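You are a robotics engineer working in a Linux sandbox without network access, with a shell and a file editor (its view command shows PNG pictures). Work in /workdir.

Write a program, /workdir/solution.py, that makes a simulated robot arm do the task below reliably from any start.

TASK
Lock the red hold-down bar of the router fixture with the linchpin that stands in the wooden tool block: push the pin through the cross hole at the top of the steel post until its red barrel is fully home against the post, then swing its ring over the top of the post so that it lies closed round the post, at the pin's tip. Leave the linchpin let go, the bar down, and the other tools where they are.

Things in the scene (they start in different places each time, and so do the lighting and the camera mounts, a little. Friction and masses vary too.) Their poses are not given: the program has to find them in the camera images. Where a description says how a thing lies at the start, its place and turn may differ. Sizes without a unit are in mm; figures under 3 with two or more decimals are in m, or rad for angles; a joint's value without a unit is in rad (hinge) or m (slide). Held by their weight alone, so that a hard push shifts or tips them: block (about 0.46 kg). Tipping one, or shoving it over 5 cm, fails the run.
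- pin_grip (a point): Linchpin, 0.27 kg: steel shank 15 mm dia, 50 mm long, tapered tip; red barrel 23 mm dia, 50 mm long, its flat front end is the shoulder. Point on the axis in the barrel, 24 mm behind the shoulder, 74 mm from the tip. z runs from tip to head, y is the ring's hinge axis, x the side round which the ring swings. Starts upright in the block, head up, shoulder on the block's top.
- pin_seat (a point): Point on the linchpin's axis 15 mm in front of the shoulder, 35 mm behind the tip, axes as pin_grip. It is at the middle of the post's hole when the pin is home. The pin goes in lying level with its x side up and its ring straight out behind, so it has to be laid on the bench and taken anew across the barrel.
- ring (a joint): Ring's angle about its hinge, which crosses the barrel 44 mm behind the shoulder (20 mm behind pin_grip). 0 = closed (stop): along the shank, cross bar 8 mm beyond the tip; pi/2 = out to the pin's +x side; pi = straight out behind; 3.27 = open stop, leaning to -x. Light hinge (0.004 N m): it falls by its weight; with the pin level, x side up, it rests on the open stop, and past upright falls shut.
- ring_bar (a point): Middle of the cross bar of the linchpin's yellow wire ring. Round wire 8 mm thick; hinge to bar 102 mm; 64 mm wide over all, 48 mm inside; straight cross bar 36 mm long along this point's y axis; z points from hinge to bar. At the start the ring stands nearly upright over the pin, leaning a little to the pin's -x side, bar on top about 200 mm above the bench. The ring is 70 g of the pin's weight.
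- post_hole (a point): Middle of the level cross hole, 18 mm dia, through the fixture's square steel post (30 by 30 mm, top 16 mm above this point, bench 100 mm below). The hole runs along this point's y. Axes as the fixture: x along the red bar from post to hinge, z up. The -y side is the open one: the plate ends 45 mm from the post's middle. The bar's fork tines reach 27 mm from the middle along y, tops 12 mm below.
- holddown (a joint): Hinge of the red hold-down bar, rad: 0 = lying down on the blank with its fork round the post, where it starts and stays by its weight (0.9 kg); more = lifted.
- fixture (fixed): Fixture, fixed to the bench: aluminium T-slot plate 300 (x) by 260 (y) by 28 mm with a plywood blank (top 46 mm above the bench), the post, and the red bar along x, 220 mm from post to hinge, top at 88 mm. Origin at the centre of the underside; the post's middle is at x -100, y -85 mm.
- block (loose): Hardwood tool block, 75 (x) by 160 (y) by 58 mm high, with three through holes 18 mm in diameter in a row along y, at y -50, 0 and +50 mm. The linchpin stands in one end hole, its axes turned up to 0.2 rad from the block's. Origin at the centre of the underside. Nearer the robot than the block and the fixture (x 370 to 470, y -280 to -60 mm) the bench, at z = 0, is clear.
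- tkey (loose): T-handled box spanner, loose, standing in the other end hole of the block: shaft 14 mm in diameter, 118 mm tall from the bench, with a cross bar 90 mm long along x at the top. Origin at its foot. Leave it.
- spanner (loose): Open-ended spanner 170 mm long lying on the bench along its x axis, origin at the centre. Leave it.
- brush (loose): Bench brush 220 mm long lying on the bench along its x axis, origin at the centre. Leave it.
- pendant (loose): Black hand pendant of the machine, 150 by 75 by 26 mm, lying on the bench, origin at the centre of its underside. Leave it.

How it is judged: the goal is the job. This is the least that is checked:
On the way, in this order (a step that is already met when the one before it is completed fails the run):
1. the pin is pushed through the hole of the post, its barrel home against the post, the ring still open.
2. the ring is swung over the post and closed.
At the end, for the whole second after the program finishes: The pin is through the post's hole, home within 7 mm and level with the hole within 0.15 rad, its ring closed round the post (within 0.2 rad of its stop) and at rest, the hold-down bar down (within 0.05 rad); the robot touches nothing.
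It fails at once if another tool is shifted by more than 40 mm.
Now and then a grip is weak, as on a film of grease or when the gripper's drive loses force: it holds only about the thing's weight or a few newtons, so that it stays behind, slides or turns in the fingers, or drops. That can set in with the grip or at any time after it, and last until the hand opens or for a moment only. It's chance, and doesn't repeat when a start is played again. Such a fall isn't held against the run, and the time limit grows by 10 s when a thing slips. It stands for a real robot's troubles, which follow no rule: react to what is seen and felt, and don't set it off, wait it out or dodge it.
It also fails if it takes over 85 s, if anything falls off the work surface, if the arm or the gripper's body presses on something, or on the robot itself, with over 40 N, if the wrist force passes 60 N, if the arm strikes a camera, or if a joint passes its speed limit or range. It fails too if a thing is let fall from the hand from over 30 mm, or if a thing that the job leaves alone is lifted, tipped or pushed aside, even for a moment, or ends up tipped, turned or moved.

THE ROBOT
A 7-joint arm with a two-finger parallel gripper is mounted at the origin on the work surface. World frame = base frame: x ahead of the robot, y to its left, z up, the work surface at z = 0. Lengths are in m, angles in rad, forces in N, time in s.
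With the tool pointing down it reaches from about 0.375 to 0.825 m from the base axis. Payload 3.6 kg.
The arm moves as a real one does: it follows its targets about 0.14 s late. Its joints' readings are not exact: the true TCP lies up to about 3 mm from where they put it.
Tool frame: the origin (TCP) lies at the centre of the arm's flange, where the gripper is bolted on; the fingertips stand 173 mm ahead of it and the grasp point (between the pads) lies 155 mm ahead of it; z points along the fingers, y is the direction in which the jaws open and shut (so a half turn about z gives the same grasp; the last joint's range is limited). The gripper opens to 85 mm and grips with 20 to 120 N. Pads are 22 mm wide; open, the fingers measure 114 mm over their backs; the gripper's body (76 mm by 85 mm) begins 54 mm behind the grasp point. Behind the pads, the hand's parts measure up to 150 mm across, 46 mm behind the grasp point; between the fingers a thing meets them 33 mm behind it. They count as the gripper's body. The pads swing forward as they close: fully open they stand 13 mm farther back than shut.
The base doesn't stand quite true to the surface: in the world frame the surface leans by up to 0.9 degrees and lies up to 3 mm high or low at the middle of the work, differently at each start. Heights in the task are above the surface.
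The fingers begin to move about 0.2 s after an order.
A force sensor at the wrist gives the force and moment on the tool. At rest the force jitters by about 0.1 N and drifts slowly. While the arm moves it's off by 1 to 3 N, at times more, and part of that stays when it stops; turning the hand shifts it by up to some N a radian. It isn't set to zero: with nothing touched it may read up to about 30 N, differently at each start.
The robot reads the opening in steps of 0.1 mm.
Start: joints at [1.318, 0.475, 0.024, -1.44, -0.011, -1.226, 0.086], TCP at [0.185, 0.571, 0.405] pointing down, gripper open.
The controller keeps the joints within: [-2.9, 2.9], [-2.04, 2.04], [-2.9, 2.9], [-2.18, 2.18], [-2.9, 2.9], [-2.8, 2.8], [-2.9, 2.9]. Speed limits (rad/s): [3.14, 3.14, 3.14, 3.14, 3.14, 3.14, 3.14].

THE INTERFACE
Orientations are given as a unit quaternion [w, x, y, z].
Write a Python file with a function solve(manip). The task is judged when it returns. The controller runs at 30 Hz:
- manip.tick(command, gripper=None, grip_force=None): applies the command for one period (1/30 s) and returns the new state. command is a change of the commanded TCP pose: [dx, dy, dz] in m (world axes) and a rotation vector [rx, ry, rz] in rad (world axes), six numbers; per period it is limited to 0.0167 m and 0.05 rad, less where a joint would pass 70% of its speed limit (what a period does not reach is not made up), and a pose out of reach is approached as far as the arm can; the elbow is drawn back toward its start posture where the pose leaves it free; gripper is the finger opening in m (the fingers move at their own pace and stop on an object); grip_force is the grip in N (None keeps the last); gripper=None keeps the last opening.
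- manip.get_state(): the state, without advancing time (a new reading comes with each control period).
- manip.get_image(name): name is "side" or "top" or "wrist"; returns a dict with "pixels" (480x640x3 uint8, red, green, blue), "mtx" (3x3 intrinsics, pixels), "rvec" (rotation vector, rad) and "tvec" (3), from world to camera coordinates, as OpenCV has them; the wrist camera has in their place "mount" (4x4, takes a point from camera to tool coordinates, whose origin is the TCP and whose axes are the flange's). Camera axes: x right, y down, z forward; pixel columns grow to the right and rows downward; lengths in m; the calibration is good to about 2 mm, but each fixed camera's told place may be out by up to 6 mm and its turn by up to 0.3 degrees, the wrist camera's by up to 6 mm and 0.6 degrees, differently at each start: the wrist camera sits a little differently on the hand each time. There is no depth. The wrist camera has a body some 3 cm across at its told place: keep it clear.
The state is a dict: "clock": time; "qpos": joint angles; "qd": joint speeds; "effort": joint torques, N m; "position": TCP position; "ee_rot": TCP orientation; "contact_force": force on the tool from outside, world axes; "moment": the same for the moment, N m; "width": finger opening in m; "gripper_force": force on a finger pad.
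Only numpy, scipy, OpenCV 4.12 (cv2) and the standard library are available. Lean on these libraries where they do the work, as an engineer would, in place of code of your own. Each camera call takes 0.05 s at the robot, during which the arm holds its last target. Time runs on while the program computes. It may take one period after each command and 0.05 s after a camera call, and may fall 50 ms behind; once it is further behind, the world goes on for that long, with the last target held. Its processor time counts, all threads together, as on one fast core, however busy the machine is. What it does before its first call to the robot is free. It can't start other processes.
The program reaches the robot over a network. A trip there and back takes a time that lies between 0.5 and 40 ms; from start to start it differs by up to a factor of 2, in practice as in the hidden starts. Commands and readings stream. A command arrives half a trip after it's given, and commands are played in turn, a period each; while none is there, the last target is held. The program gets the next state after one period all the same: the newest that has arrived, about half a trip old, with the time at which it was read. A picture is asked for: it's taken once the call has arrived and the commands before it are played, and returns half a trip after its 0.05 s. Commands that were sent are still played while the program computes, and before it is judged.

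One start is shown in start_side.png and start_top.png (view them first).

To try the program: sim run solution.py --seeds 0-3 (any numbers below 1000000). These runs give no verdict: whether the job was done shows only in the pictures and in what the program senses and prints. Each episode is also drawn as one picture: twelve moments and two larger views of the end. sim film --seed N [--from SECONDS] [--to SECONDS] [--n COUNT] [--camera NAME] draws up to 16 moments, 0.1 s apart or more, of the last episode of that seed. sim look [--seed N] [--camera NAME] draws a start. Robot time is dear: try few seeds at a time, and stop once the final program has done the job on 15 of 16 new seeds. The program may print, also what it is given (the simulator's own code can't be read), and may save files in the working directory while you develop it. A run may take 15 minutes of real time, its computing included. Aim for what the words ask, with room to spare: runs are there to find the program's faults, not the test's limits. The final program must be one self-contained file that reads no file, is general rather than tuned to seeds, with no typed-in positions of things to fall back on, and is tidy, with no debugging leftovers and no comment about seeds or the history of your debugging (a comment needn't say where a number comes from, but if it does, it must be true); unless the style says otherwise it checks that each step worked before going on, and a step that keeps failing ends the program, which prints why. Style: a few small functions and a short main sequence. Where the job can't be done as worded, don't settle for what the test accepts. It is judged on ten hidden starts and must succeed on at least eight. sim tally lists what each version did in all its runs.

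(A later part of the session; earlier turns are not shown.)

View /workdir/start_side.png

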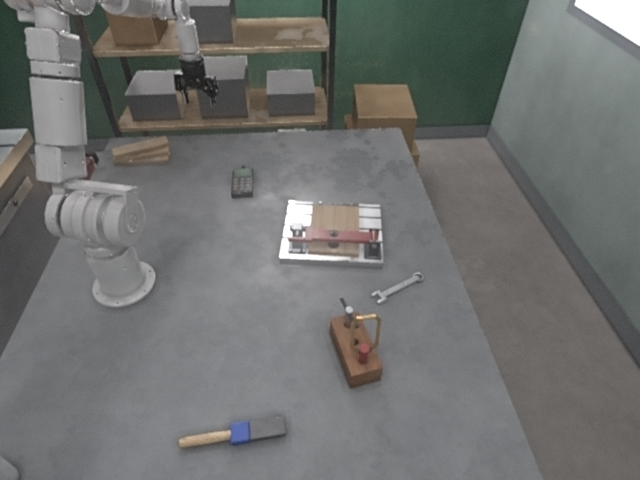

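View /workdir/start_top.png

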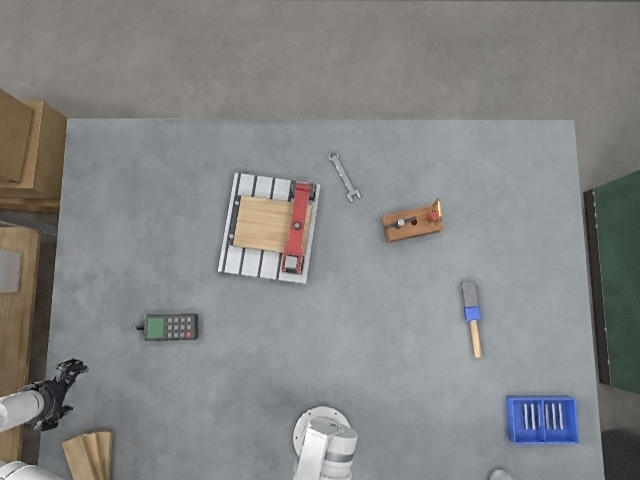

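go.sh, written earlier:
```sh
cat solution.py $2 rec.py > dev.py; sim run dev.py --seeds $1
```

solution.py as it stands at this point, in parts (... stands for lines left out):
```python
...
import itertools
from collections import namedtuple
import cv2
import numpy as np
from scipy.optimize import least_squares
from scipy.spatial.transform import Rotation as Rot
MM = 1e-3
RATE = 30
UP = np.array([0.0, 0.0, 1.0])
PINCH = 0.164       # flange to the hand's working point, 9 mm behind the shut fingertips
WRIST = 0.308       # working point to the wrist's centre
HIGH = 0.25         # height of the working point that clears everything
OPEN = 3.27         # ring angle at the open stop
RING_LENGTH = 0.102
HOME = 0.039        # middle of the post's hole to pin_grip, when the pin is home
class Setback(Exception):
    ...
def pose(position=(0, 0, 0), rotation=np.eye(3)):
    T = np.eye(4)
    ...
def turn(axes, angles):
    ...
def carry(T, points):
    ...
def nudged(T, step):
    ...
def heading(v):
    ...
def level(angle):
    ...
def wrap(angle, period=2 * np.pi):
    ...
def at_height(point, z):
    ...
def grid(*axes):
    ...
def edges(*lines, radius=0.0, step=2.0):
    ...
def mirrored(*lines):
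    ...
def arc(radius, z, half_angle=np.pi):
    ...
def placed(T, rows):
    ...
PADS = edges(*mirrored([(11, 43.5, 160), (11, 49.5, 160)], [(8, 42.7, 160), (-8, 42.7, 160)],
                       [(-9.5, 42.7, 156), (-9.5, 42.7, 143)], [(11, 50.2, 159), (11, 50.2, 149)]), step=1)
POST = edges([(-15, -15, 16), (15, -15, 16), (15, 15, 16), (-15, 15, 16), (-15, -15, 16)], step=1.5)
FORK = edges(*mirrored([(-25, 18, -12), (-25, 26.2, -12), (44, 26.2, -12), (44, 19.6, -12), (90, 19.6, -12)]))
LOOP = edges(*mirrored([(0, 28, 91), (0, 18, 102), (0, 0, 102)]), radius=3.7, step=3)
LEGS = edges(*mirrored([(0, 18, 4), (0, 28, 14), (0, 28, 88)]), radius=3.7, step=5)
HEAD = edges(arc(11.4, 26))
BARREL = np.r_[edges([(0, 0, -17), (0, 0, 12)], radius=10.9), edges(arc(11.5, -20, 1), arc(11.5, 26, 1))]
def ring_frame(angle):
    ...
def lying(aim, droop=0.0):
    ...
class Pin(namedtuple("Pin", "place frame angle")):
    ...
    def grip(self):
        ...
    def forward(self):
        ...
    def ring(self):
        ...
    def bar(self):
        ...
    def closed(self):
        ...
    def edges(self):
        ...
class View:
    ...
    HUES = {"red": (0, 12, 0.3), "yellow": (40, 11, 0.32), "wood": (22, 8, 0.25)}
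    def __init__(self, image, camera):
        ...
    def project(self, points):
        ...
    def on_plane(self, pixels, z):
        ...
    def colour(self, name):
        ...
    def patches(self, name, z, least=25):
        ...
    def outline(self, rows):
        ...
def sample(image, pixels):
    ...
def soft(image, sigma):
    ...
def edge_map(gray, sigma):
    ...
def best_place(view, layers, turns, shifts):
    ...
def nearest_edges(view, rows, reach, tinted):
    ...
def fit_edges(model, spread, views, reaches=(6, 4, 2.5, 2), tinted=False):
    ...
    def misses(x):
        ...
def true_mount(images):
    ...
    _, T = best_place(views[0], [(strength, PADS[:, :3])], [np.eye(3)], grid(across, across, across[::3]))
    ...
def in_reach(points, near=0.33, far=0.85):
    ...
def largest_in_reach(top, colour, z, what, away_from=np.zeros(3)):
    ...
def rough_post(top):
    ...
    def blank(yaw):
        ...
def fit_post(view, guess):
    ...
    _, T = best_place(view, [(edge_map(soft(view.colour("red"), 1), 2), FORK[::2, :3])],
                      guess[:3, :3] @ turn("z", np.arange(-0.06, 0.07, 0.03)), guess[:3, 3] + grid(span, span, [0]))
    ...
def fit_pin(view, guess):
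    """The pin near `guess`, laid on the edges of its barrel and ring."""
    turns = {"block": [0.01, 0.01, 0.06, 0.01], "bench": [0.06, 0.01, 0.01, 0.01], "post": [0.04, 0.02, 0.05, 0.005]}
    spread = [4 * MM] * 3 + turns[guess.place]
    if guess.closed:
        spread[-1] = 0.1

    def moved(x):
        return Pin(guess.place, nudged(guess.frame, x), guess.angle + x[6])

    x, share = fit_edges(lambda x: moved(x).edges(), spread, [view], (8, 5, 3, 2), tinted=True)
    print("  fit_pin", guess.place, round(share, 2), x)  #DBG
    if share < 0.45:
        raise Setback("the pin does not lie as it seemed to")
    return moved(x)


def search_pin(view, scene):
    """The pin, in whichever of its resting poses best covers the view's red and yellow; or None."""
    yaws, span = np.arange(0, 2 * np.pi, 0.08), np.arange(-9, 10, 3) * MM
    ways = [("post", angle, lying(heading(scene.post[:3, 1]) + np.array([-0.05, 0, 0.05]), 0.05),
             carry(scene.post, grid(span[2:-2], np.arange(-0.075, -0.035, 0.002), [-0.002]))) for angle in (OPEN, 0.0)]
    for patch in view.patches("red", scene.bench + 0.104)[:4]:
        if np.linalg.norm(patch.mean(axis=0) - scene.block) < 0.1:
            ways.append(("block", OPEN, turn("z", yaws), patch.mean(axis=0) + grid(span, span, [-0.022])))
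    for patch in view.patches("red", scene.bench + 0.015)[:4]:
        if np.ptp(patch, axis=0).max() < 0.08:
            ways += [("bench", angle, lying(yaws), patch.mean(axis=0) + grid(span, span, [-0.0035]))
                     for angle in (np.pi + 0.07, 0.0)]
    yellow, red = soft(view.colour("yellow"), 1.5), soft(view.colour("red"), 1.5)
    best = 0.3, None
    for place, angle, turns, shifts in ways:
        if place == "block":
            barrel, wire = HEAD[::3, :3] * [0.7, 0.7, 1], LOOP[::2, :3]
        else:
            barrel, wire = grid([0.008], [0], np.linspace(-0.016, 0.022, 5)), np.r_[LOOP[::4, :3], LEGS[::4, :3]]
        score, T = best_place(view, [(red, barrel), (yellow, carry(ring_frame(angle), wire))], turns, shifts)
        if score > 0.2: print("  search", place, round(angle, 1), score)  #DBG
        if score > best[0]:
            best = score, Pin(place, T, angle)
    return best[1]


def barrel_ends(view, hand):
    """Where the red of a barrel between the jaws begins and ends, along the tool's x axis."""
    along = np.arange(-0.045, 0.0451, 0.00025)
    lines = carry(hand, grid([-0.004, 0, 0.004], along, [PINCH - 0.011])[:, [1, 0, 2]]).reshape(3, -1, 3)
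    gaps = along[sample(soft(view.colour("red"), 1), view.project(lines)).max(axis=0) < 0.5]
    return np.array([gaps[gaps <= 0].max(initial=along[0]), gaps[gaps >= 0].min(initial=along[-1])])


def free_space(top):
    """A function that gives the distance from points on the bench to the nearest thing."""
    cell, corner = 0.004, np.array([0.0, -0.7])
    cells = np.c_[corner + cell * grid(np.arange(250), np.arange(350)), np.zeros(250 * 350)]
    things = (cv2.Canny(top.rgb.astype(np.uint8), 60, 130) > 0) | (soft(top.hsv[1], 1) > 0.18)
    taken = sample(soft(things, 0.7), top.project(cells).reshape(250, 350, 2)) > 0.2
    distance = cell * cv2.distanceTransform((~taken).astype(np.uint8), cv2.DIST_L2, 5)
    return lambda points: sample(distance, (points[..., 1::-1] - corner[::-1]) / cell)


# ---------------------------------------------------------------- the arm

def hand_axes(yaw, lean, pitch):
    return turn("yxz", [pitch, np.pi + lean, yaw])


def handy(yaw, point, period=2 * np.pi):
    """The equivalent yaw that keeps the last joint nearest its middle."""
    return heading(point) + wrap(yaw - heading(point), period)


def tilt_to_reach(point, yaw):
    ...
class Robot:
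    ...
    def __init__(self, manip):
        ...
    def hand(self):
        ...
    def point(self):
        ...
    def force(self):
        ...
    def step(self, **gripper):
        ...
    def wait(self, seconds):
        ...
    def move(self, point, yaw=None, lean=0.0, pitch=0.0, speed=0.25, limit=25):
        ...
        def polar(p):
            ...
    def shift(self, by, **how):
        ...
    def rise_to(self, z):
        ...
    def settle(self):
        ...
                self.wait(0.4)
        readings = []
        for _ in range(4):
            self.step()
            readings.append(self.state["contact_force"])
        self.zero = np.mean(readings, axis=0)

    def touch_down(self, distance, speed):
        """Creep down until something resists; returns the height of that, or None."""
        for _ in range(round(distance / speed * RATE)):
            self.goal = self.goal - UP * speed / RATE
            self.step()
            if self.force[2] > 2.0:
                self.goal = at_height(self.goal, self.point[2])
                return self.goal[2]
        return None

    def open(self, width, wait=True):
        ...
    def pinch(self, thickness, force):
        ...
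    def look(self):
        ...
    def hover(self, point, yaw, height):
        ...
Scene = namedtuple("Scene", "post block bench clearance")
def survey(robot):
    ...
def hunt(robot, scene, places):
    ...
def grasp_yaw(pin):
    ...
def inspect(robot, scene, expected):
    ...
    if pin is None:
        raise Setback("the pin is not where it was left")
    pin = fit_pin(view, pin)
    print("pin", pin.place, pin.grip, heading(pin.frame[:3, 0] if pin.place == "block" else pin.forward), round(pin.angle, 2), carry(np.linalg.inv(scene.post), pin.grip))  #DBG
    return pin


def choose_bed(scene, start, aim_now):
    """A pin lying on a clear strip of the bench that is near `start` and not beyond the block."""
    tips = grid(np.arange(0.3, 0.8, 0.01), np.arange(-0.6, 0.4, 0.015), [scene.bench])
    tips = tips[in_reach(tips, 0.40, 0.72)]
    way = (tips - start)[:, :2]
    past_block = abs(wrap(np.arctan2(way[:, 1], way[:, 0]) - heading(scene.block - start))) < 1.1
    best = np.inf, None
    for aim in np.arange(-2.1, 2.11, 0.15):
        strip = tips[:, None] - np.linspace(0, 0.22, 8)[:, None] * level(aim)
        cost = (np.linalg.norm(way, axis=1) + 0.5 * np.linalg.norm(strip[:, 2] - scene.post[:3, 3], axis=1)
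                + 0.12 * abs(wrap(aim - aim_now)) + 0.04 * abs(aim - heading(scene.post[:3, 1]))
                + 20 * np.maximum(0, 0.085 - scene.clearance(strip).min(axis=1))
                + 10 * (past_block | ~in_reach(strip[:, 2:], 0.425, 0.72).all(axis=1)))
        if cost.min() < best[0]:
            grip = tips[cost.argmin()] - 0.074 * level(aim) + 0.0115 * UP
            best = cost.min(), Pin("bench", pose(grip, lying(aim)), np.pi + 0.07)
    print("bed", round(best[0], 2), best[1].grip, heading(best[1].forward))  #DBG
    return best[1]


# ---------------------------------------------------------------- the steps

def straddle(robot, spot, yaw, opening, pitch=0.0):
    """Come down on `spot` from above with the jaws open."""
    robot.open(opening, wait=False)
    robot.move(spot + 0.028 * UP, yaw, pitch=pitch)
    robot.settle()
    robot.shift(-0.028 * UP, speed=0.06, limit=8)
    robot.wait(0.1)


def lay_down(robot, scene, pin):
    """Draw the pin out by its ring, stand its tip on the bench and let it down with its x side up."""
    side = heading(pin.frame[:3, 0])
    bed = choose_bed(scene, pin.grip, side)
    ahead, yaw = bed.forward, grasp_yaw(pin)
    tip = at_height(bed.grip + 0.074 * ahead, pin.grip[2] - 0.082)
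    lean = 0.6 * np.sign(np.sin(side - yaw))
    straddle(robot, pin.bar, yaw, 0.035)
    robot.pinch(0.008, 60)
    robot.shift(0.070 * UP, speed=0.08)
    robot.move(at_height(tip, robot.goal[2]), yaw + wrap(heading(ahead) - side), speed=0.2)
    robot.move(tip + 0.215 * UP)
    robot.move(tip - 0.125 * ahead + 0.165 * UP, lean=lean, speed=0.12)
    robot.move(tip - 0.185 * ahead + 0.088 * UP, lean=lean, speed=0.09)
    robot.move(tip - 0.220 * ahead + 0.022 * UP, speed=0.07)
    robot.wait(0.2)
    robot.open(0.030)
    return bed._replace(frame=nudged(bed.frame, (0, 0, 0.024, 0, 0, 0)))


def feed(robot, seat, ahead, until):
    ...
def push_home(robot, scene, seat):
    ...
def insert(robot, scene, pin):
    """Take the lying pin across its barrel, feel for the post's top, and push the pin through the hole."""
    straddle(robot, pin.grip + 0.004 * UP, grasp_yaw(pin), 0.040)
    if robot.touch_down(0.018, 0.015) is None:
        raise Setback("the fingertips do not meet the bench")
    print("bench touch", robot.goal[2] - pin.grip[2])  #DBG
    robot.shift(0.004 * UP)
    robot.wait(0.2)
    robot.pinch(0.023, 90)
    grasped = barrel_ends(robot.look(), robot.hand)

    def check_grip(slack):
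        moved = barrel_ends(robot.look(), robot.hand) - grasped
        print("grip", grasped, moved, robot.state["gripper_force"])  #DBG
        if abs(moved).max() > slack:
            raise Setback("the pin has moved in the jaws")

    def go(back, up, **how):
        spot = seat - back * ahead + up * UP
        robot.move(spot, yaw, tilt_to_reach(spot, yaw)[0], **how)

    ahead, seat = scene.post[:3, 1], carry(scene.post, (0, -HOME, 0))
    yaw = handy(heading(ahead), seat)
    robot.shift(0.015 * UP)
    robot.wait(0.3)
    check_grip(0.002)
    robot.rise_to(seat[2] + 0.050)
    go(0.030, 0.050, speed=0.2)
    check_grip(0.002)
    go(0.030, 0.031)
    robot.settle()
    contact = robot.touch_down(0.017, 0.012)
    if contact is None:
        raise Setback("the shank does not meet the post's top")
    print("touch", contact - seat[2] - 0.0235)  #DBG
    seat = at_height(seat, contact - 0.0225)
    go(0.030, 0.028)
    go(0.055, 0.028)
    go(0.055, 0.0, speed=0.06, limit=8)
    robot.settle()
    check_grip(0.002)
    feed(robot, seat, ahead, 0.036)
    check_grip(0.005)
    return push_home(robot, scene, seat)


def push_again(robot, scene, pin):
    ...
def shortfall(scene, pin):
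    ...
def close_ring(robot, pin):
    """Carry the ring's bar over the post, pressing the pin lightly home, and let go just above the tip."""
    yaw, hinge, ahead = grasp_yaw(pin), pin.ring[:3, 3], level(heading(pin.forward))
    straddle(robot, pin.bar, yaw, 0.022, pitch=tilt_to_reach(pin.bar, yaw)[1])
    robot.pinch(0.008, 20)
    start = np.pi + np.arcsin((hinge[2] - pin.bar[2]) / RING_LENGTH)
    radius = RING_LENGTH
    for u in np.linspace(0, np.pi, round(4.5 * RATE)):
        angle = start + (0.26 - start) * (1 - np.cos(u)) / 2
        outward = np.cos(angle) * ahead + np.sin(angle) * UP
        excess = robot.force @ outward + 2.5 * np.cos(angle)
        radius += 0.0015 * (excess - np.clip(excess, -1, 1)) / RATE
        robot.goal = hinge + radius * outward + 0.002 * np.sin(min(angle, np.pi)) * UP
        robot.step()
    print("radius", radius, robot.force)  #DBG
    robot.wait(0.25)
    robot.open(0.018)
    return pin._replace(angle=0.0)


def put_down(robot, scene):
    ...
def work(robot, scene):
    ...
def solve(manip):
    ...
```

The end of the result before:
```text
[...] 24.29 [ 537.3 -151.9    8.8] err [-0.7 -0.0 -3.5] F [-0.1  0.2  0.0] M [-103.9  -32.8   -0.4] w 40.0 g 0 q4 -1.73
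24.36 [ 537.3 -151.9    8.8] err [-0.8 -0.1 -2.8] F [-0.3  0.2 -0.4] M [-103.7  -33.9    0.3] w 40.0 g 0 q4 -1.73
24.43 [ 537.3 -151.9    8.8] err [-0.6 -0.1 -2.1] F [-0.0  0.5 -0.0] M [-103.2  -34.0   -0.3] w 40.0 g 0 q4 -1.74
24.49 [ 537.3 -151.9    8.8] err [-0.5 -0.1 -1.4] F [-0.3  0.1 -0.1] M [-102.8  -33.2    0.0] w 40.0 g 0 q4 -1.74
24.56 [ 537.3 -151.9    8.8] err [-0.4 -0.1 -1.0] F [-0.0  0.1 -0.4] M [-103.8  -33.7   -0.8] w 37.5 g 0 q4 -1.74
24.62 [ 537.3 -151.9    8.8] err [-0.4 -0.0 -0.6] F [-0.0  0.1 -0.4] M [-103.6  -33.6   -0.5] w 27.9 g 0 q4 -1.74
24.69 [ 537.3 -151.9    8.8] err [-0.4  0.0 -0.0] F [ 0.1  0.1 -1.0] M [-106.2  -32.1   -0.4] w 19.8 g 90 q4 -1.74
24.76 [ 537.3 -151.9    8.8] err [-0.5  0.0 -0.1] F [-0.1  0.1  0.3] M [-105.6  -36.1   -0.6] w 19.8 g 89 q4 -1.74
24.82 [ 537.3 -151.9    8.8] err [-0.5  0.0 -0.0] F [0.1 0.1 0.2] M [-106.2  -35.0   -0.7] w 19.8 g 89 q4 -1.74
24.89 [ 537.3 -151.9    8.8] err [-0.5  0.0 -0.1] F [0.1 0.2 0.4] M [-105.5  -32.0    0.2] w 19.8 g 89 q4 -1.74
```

```bash
cd /workdir; cat > lib.py <<'E'
import solution
from solution import *
import pickle,glob,sys
np.set_printoptions(precision=3,suppress=True,linewidth=200)
def load(f):
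    L=pickle.load(open(f,'rb'))
    I=[(l[1],L[k+1][1],l[2][1]) for k,l in enumerate(L) if l[0]=='i']
    image=I[0][0]
    top = View(image, np.linalg.inv(pose(np.ravel(image["tvec"]), cv2.Rodrigues(np.array(image["rvec"]))[0])))
    post=rough_post(top); block=largest_in_reach(top, "wood", 0.058, "block", away_from=carry(post, (0.100, 0.085, -0.05))).mean(axis=0)
    M=true_mount([I[1][0],I[2][0]])
    H=lambda s:pose(s['position'],Rot.from_quat(s['ee_rot'],scalar_first=True).as_matrix())
    V=[None]*3+[View(i[0],H(i[1])@M) for i in I[3:]]
    post=fit_post(V[3],post)
    return Scene(post,block,post[2,3]-.1,free_space(top)),V,[i[2] for i in I]
def draw(v,rows,box=(0,0,640,480),k=1):
    x,y,w,h=box
    im=cv2.resize(np.clip(v.rgb[y:y+h,x:x+w,::-1],0,255).astype(np.uint8),None,fx=k,fy=k,interpolation=cv2.INTER_CUBIC)
    for p in v.project(v.outline(rows)): cv2.circle(im,tuple(np.round((p-[x,y]+.5)*k-.5).astype(int).tolist()),1,(0,255,0),-1)
    return im
E
cat > t12.py <<'E'
from lib import *
solution.print=lambda *a:None
for f in glob.glob('d/run_*'):
    sc,V,T=load(f)
    for v,t in zip(V[4:7],T[4:7]):
        g=search_pin(v,sc)
        if g and g.place=='block':
            mv=lambda x:Pin('block',nudged(g.frame,x),g.angle+x[6])
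            x,q=fit_edges(lambda x:mv(x).edges(),[4*MM]*3+[.005,.005,.06,.05],[v],(8,5,3,2),True)
            p=mv(x);print(f,round(t,1),p.grip*1e3,p.bar*1e3,round(heading(p.frame[:3,0]),2),round(p.angle-np.pi,3),round(q,2))
E
python3 t12.py
```

```text
d/run_1d48e9.pk 5.8 [ 449.798 -216.701   81.75 ] [ 453.749 -204.279  202.914] -1.87 0.128 0.5
d/run_1d48e9.pk 6.7 [ 448.897 -217.46    80.09 ] [ 453.003 -204.155  201.135] -1.88 0.137 0.75
d/run_42f4a6.pk 7.0 [ 568.211 -294.256   77.115] [ 572.464 -286.202  198.707] -2.06 0.09 0.88
d/run_42f4a6.pk 7.8 [ 567.081 -295.675   75.626] [ 571.449 -287.887  197.234] -2.06 0.088 0.88
d/run_cec0ed.pk 6.9 [ 529.219 -231.084   78.662] [ 528.744 -217.396  199.739] -1.53 0.135 0.38
d/run_cec0ed.pk 7.9 [ 528.479 -230.518   79.423] [ 528.252 -216.394  200.44 ] -1.56 0.139 0.66
d/run_7f1f40.pk 7.2 [ 466.467 -309.772   82.146] [ 467.158 -300.052  203.679] -1.63 0.096 0.44
d/run_7f1f40.pk 8.4 [ 466.463 -308.658   79.575] [ 467.34  -300.088  201.21 ] -1.62 0.085 0.76
d/run_a5fc33.pk 7.5 [ 581.808 -382.413   80.689] [ 580.863 -372.841  202.234] -1.46 0.095 0.51
d/run_a5fc33.pk 8.8 [ 585.267 -379.842   80.358] [ 584.437 -372.139  202.063] -1.46 0.076 0.47
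d/run_a5fc33.pk 10.1 [ 584.723 -378.575   79.231] [ 583.837 -370.838  200.932] -1.46 0.077 0.81
d/run_74385c.pk 5.8 [ 508.38  -186.308   78.764] [ 511.668 -173.851  199.947] -1.83 0.127 0.75
d/run_74385c.pk 9.7 [ 490.943 -189.717   78.936] [ 494.943 -177.447  200.116] -1.88 0.127 0.52
```

```bash
cd /workdir; python3 - <<'E'
s=open('solution.py').read()
def R(a,b):
    global s
    assert s.count(a)==1,(s.count(a),a)
    s=s.replace(a,b)
R('"block": [0.01, 0.01, 0.06, 0.01]','"block": [0.005, 0.005, 0.06, 0.05]')
R('''        raise Setback("the pin does not lie as it seemed to")
    return moved(x)
''','''        raise Setback("the pin does not lie as it seemed to")
    pin = moved(x)
    if pin.place == "block" and pin.angle < np.pi:  # the ring leans to -x, so x is the other side
        return Pin("block", nudged(pin.frame, np.r_[0, 0, 0, np.pi * UP]), 2 * np.pi - pin.angle)
    return pin
''')
R('''ways.append(("block", OPEN, turn("z", yaws), patch.mean(axis=0) + grid(span, span, [-0.022])))''',
'''ways.append(("block", OPEN - 0.025, turn("z", yaws), patch.mean(axis=0) + grid(span, span, [-0.022])))''')
R("best = 0.3, None","best = 0.25, None")
R('''    def touch_down(self, distance, speed):
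        """Creep down until something resists; returns the height of that, or None."""
''','''    def touch_down(self, distance, speed, back_off):
        """Creep down until something resists, then back off; returns the height of the contact, or None."""
''')
R('''                self.goal = at_height(self.goal, self.point[2])
                return self.goal[2]
''','''                self.goal = self.point + back_off * UP
                return self.point[2]
''')
s=s.replace("self.goal = self.point + back_off * UP","self.goal = at_height(self.goal, self.point[2] + back_off)")
R('''    straddle(robot, pin.grip + 0.004 * UP, grasp_yaw(pin), 0.040)
    if robot.touch_down(0.018, 0.015) is None:
        raise Setback("the fingertips do not meet the bench")
    print("bench touch", robot.goal[2] - pin.grip[2])  #DBG
    robot.shift(0.004 * UP)
''','''    straddle(robot, pin.grip + 0.003 * UP, grasp_yaw(pin), 0.040)
    if robot.touch_down(0.016, 0.007, 0.0035) is None:
        raise Setback("the fingertips do not meet the bench")
    print("bench touch", robot.point[2] - pin.grip[2])  #DBG
''')
R("robot.touch_down(0.017, 0.012)","robot.touch_down(0.017, 0.010, 0.005)")
R('''    go(0.030, 0.028)
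''','''    robot.wait(0.25)
''')
R('''    robot.settle()
    robot.touch_down(robot.goal[2] - scene.bench - 0.006, 0.05)
    robot.wait(0.2)
''','''        robot.move(bed.grip + 0.014 * UP, speed=0.08, limit=10)
    else:
        robot.shift(-0.012 * UP)
    robot.wait(0.2)
''')
R("lean = 0.6 *","lean = 0.5 *")
R('''    robot.move(tip - 0.125 * ahead + 0.165 * UP, lean=lean, speed=0.12)
    robot.move(tip - 0.185 * ahead + 0.088 * UP, lean=lean, speed=0.09)
''','''    robot.move(tip - 0.115 * ahead + 0.172 * UP, lean=lean, speed=0.12)
    robot.move(tip - 0.180 * ahead + 0.094 * UP, lean=lean, speed=0.09)
''')
a=s.index("def choose_bed"); b=s.index("# ---------------------------------------------------------------- the steps")
s=s[:a]+'''def choose_bed(scene, start, aim_now):
    """A pin lying on a clear strip of the bench, with short ways there and on that keep off the block."""
    def block_gap(a, b):
        return np.linalg.norm((np.linspace(a, b, 12) - scene.block)[..., :2], axis=-1).min(axis=0)

    tips = grid(np.arange(0.3, 0.8, 0.01), np.arange(-0.6, 0.4, 0.015), [scene.bench])
    tips = tips[in_reach(tips, 0.40, 0.72)]
    way = (tips - start)[:, :2]
    past_block = abs(wrap(np.arctan2(way[:, 1], way[:, 0]) - heading(scene.block - start))) < 1.1
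    approach = carry(scene.post, (0, -0.070, 0))
    best = np.inf, None
    for aim in np.arange(-2.1, 2.11, 0.15):
        strip = tips[:, None] - np.linspace(0, 0.22, 8)[:, None] * level(aim)
        leaning_wrist = tips - 0.33 * level(aim)
        workable = in_reach(strip[:, 2:], 0.42, 0.72).all(axis=1) & in_reach(leaning_wrist, 0.43, 0.8) & ~past_block
        cost = (np.linalg.norm(way, axis=1) + 0.5 * np.linalg.norm(strip[:, 2] - approach, axis=1)
                + 0.12 * abs(wrap(aim - aim_now)) + 0.04 * abs(aim - heading(scene.post[:3, 1]))
                + 2 * np.maximum(0, 0.13 - block_gap(strip[:, 2], approach))
                + 20 * np.maximum(0, 0.085 - scene.clearance(strip).min(axis=1)) + 10 * ~workable)
        if cost.min() < best[0]:
            grip = tips[cost.argmin()] - 0.074 * level(aim) + 0.0115 * UP
            best = cost.min(), Pin("bench", pose(grip, lying(aim)), np.pi + 0.07)
    print("bed", round(best[0], 2), best[1].grip, heading(best[1].forward))  #DBG
    return best[1]


'''+s[b:]
open('solution.py','w').write(s)
E
cat > t6.py <<'E'
import solution
from solution import *
import pickle,glob,time
solution.print=lambda *a:None
out=[]
ims=[pickle.load(open(f,'rb'))[1]['top'] for f in sorted(glob.glob('d/start*'))]+[pickle.load(open(f,'rb')) for f in glob.glob('d/top_*')]+[pickle.load(open(f'd/run_{t}.pk','rb'))[1][1] for t in('42f4a6','74385c')]
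ref=ims[-1]; ims+=[dict(ref,pixels=np.ascontiguousarray(cv2.imread(f'pics/look_{i+8}.png')[...,::-1])) for i in range(42)]
for image in ims:
    top = View(image, np.linalg.inv(pose(np.ravel(image["tvec"]), cv2.Rodrigues(np.array(image["rvec"]))[0])))
    post=rough_post(top); block=largest_in_reach(top, "wood", 0.058, "block", away_from=carry(post, (0.100, 0.085, -0.05))).mean(axis=0); cl=free_space(top)
    im=image['pixels'][...,::-1].copy()
    for sg in(1,-1):
        t=time.time();bed=choose_bed(Scene(post,block,0,cl),block+[0,sg*.05,0],-1.57); tip=bed.grip+.074*bed.forward
        print(round(1e3*cl(np.array([tip-bed.forward*d for d in np.linspace(0,.22,9)])[None]).min()),end=' ')
        a,b=top.project(np.array([tip,tip-.22*bed.forward])).astype(int); cv2.arrowedLine(im,b,a,(255,0,0) if sg>0 else (0,0,255),1)
    out.append(cv2.resize(im[110:370,170:530],None,fx=1.1,fy=1.1))
print(time.time()-t)
cv2.imwrite('m.png',np.vstack([np.hstack(out[i:i+5]) for i in range(0,25,5)]))
E
python3 t6.py
```

View /workdir/m.png

```text
86 88 87 89 86 90 85 86 63 90 77 67 79 79 79 87 93 91 83 85 88 88 90 86 92 92 76 79 72 73 92 86 86 86 70 74 89 87 68 86 81 58 84 80 81 84 83 74 60 86 92 86 81 79 60 57 86 91 86 84 79 77 85 94 79 70 93 86 64 86 73 74 87 86 71 68 89 87 68 87 85 85 76 91 76 78 88 88 75 70 85 81 83 83 85 85 86 89 86 88 84 84 88 88 0.06466412544250488
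```

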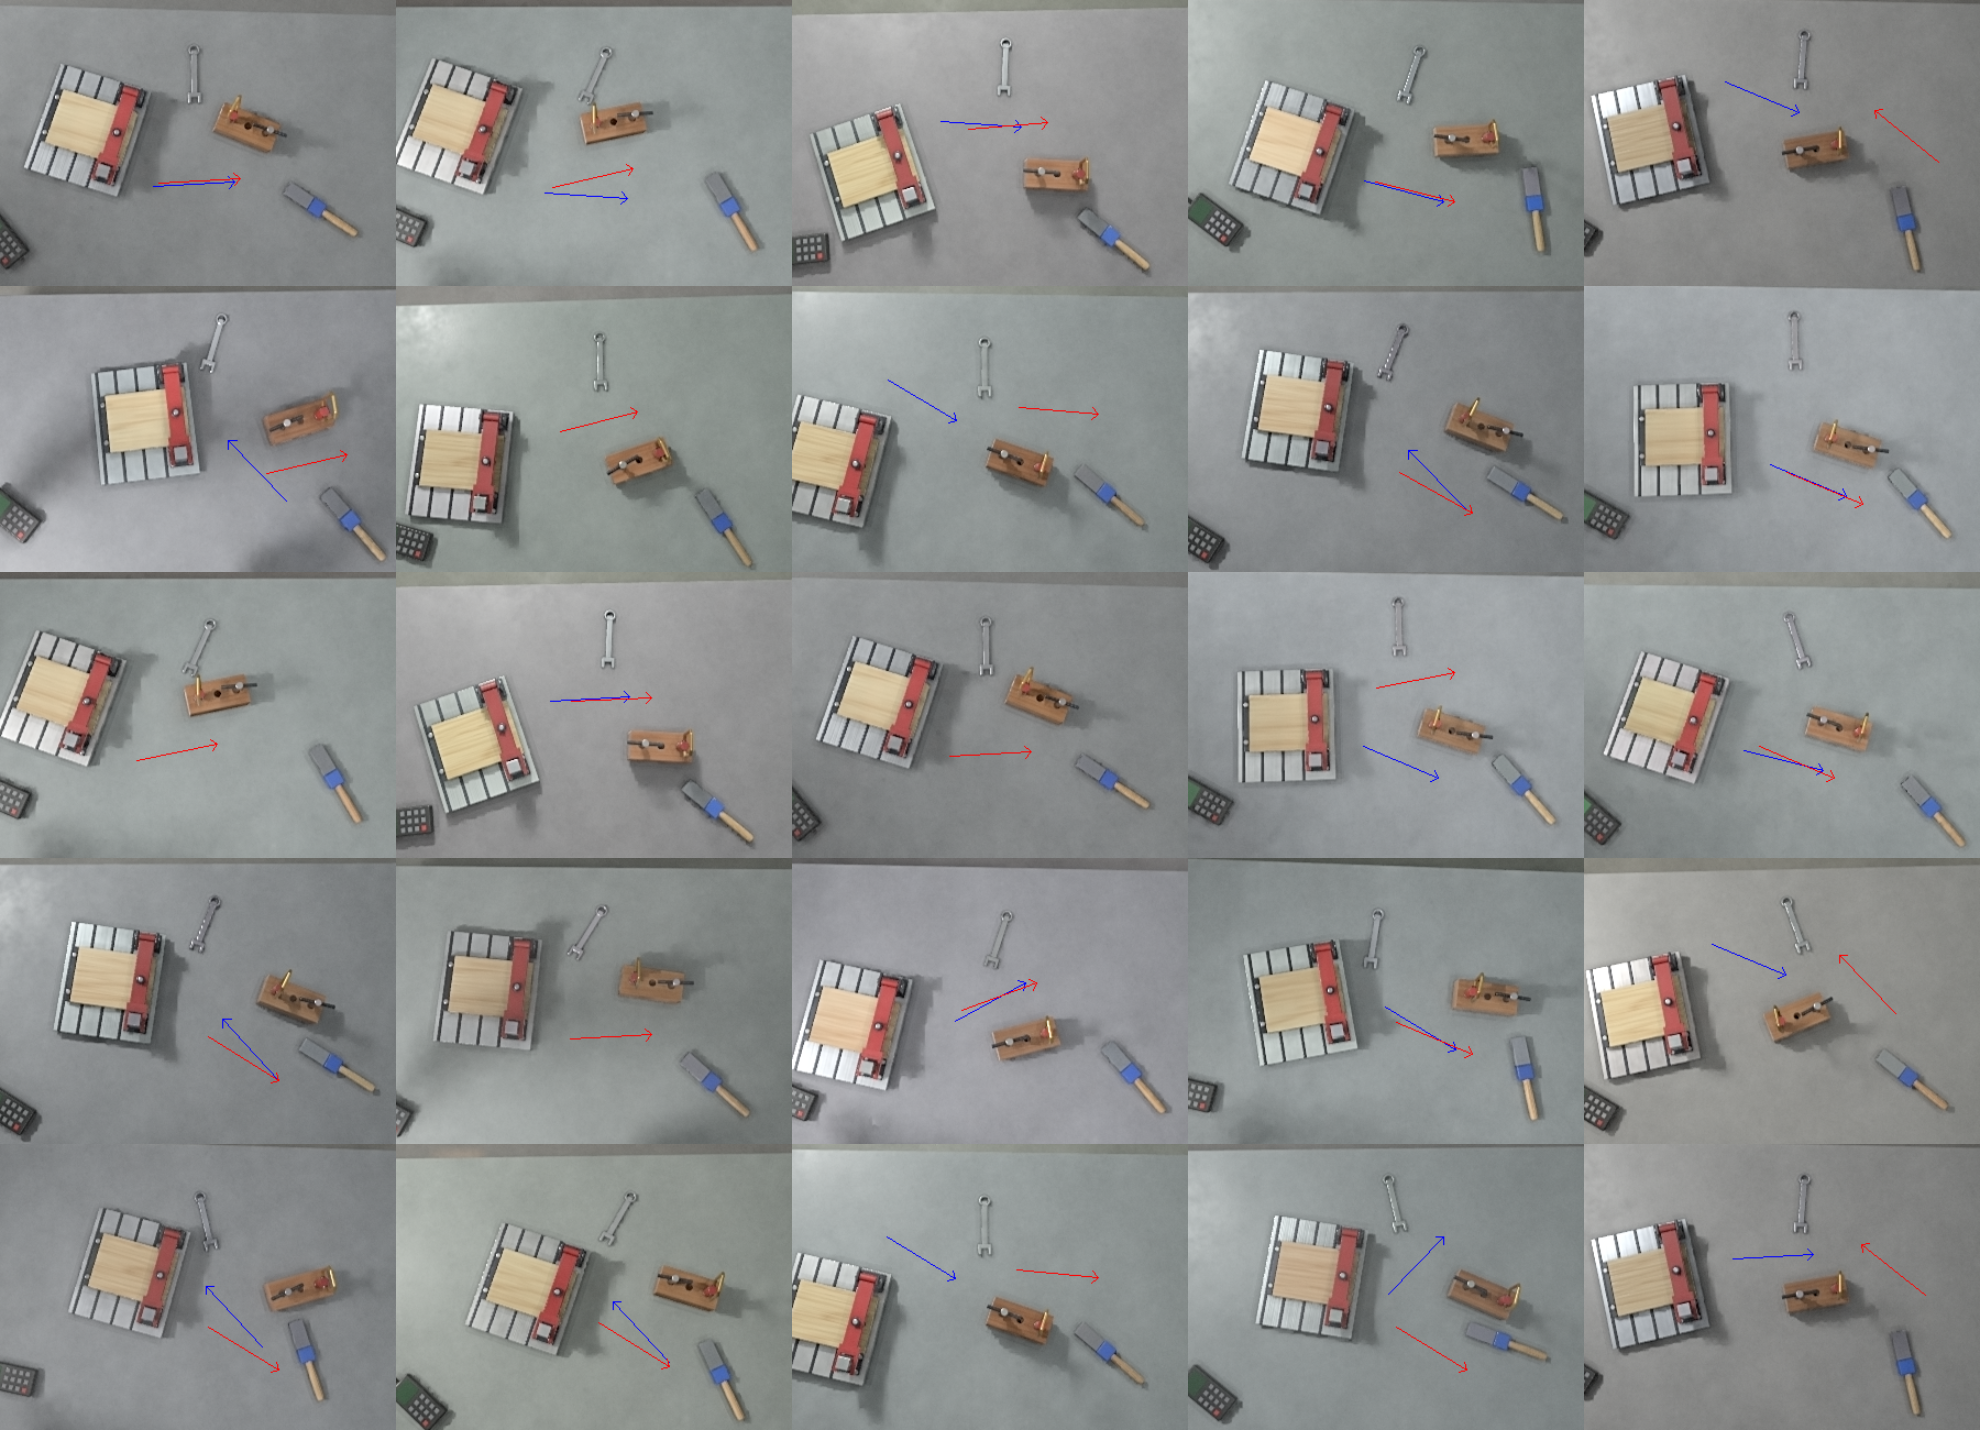

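```bash
cd /workdir; python3 - <<'E'
s=open('solution.py').read()
a=s.index("def free_space"); b=s.index("# ---------------------------------------------------------------- the arm")
s=s[:a]+'''def free_space(top):
    """A function that gives the room for the hand round points on the bench; low things leave it more."""
    cell, corner, shape = 0.004, np.array([0.0, -0.7]), (250, 350)
    pixels = top.project(grid(*(start + cell * np.arange(n) for start, n in zip(corner, shape)), [0.0]))

    def distance_to(things):
        free = sample(soft(things, 0.7), pixels.reshape(*shape, 2)) < 0.2
        return cell * cv2.distanceTransform(free.astype(np.uint8), cv2.DIST_L2, 5)

    outlined = cv2.Canny(cv2.convertScaleAbs(top.rgb), 60, 130) > 0
    tall = cv2.morphologyEx(top.colour("wood") | top.colour("red"), cv2.MORPH_OPEN, np.ones((5, 5)))
    room = np.minimum(distance_to(outlined | (soft(top.hsv[1], 1) > 0.18)) + 0.03, distance_to(tall))
    return lambda points: sample(room, (points[..., 1::-1] - corner[::-1]) / cell)


'''+s[b:]
open('solution.py','w').write(s)
E
python3 t6.py
cat > hook.py <<'E'

# ---- development: let go of the pin WHEN seconds after pinch number WHICH
_pinch, _step, _S = Robot.pinch, Robot.step, dict(n=0, t=None)
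def _p(self, *a):
    _pinch(self, *a); _S['n'] += 1
    if _S['n'] == WHICH: _S['t'] = self.state['clock'] + WHEN
def _s(self, **g):
    if _S['t'] and self.state['clock'] > _S['t']:
        if 'open' not in _S: _S['open'] = 1; g = dict(gripper=self.state['width'] + 0.006); print('HOOK drop')
        elif self.state['clock'] > _S['t'] + 0.25: g = dict(gripper=0.0); _S['t'] = None
    _step(self, **g)
Robot.pinch, Robot.step = _p, _s
E
(echo "WHICH,WHEN=1,1.6"; cat hook.py) > h.py; bash go.sh 18 h.py | grep -v "drawn"
```

```text
86 85 86 86 85 84 94 90 84 76 85 78 86 86 87 75 85 90 87 88 94 86 86 88 88 89 86 88 84 84 84 86 86 89 86 86 86 89 88 77 86 85 90 89 87 87 86 90 80 74 87 93 86 86 75 86 88 88 86 92 85 85 88 88 88 88 86 86 75 75 85 85 92 85 79 84 85 91 87 74 90 90 81 85 92 89 87 88 87 80 87 89 92 90 88 85 84 89 91 91 88 88 88 87 0.07445955276489258
seed 18: ran (60.38 s, 0.68 s of it while the program computed)
  peaks (forces smoothed over 0.04 s; joint_speed as a share of its limit): {'wrist_N': 10.34, 'joint_speed': 0.57}
  printed:
      3.2 post [0.3987 0.1325 0.1003] -0.2886220512566309 block [ 0.5409 -0.2745  0.058 ] mount [ 0.0711 -0.0128  0.0352]
      6.3   search block 3.2 0.41600394
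      7.7   search block 3.2 0.98415333
      7.7   fit_pin block 0.8 [ 0.0003 -0.0006 -0.001   0.0014 -0.0002  0.0067  0.0292]
      7.7 pin block [ 0.547  -0.332   0.0813] -1.3964879800324415 3.27 [ 0.2743 -0.4032 -0.019 ]
      7.7 bed 0.48 [ 0.4168 -0.2129  0.0118] -1.8000000000000003
     10.3 pinch 0.0054 59.69747185707092 [-0.3107  0.4955  6.685 ]
     11.9 HOOK drop
     12.5 Setback: the pin slipped out of the jaws
     14.2   search bench 3.2 0.6965295
     14.2   search bench 0.0 0.31554243
     16.9   search bench 3.2 0.90785867
     16.9   search bench 0.0 0.3917757
     16.9   fit_pin bench 0.88 [-0.004  -0.0006  0.0007 -0.0256  0.0037 -0.0006 -0.0028]
     16.9 pin bench [ 0.4045 -0.2078  0.0078] -1.748816951779359 3.21 [ 0.1024 -0.3246 -0.0925]
     19.4 bench touch -0.00045332871325928347
     20.3 pinch 0.01998 88.12061548233032 [ 0.0642 -0.0023 -2.4694]
     20.9 grip [-0.0247  0.021 ] [0. 0.] 88.19604992866516
     25.1 grip [-0.0247  0.021 ] [-0.0005  0.    ] 88.15715432167053
     27.5 touch -0.0017073685054888946
     29.2 grip [-0.0247  0.021 ] [-0.0005  0.    ] 88.2239305973053
     30.5 grip [-0.0247  0.021 ] [-0.0005  0.    ] 88.22415590286255
     33.0 home True [ 0.0002 -0.0009  0.0001] [-2.7727 -6.1814  0.0089]
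     36.1   search bench 3.2 0.41208214
     36.1   search bench 0.0 0.23776633
     36.1   fit_pin bench 0.16 [ 0.0017 -0.001  -0.0004 -0.0083  0.0014 -0.0003 -0.0007]
     36.1 Setback: the pin does not lie as it seemed to
     42.4   search post 3.3 0.9329851
     43.7   search post 3.3 0.3058689
     43.7   search bench 3.2 0.41228557
     43.7   search bench 0.0 0.24727398
     43.7   fit_pin bench 0.15 [ 0.0011 -0.0017  0.001  -0.0113  0.0007 -0.0003 -0.0006]
     43.7 Setback: the pin does not lie as it seemed to
     50.0   search post 3.3 0.94346184
     51.3   search post 3.3 0.30694246
     51.3   search bench 3.2 0.41240975
     51.3   search bench 0.0 0.25585523
     51.3   fit_pin bench 0.16 [ 0.0017 -0.0019  0.001  -0.0093  0.0015 -0.0004 -0.0009]
     51.3 Setback: the pin does not lie as it seemed to
     57.5   search post 3.3 0.9403502
     58.8   search post 3.3 0.30643988
     58.8   search bench 3.2 0.41207358
     58.8   search bench 0.0 0.24624623
     58.8   fit_pin bench 0.17 [ 0.0006 -0.0017  0.0006 -0.0165  0.0003 -0.0004 -0.0003]
     58.8 Setback: the pin does not lie as it seemed to
     58.8 Stopped: the pin does not lie as it seemed to
    log 09c6e9 end 58.8
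1 run
```

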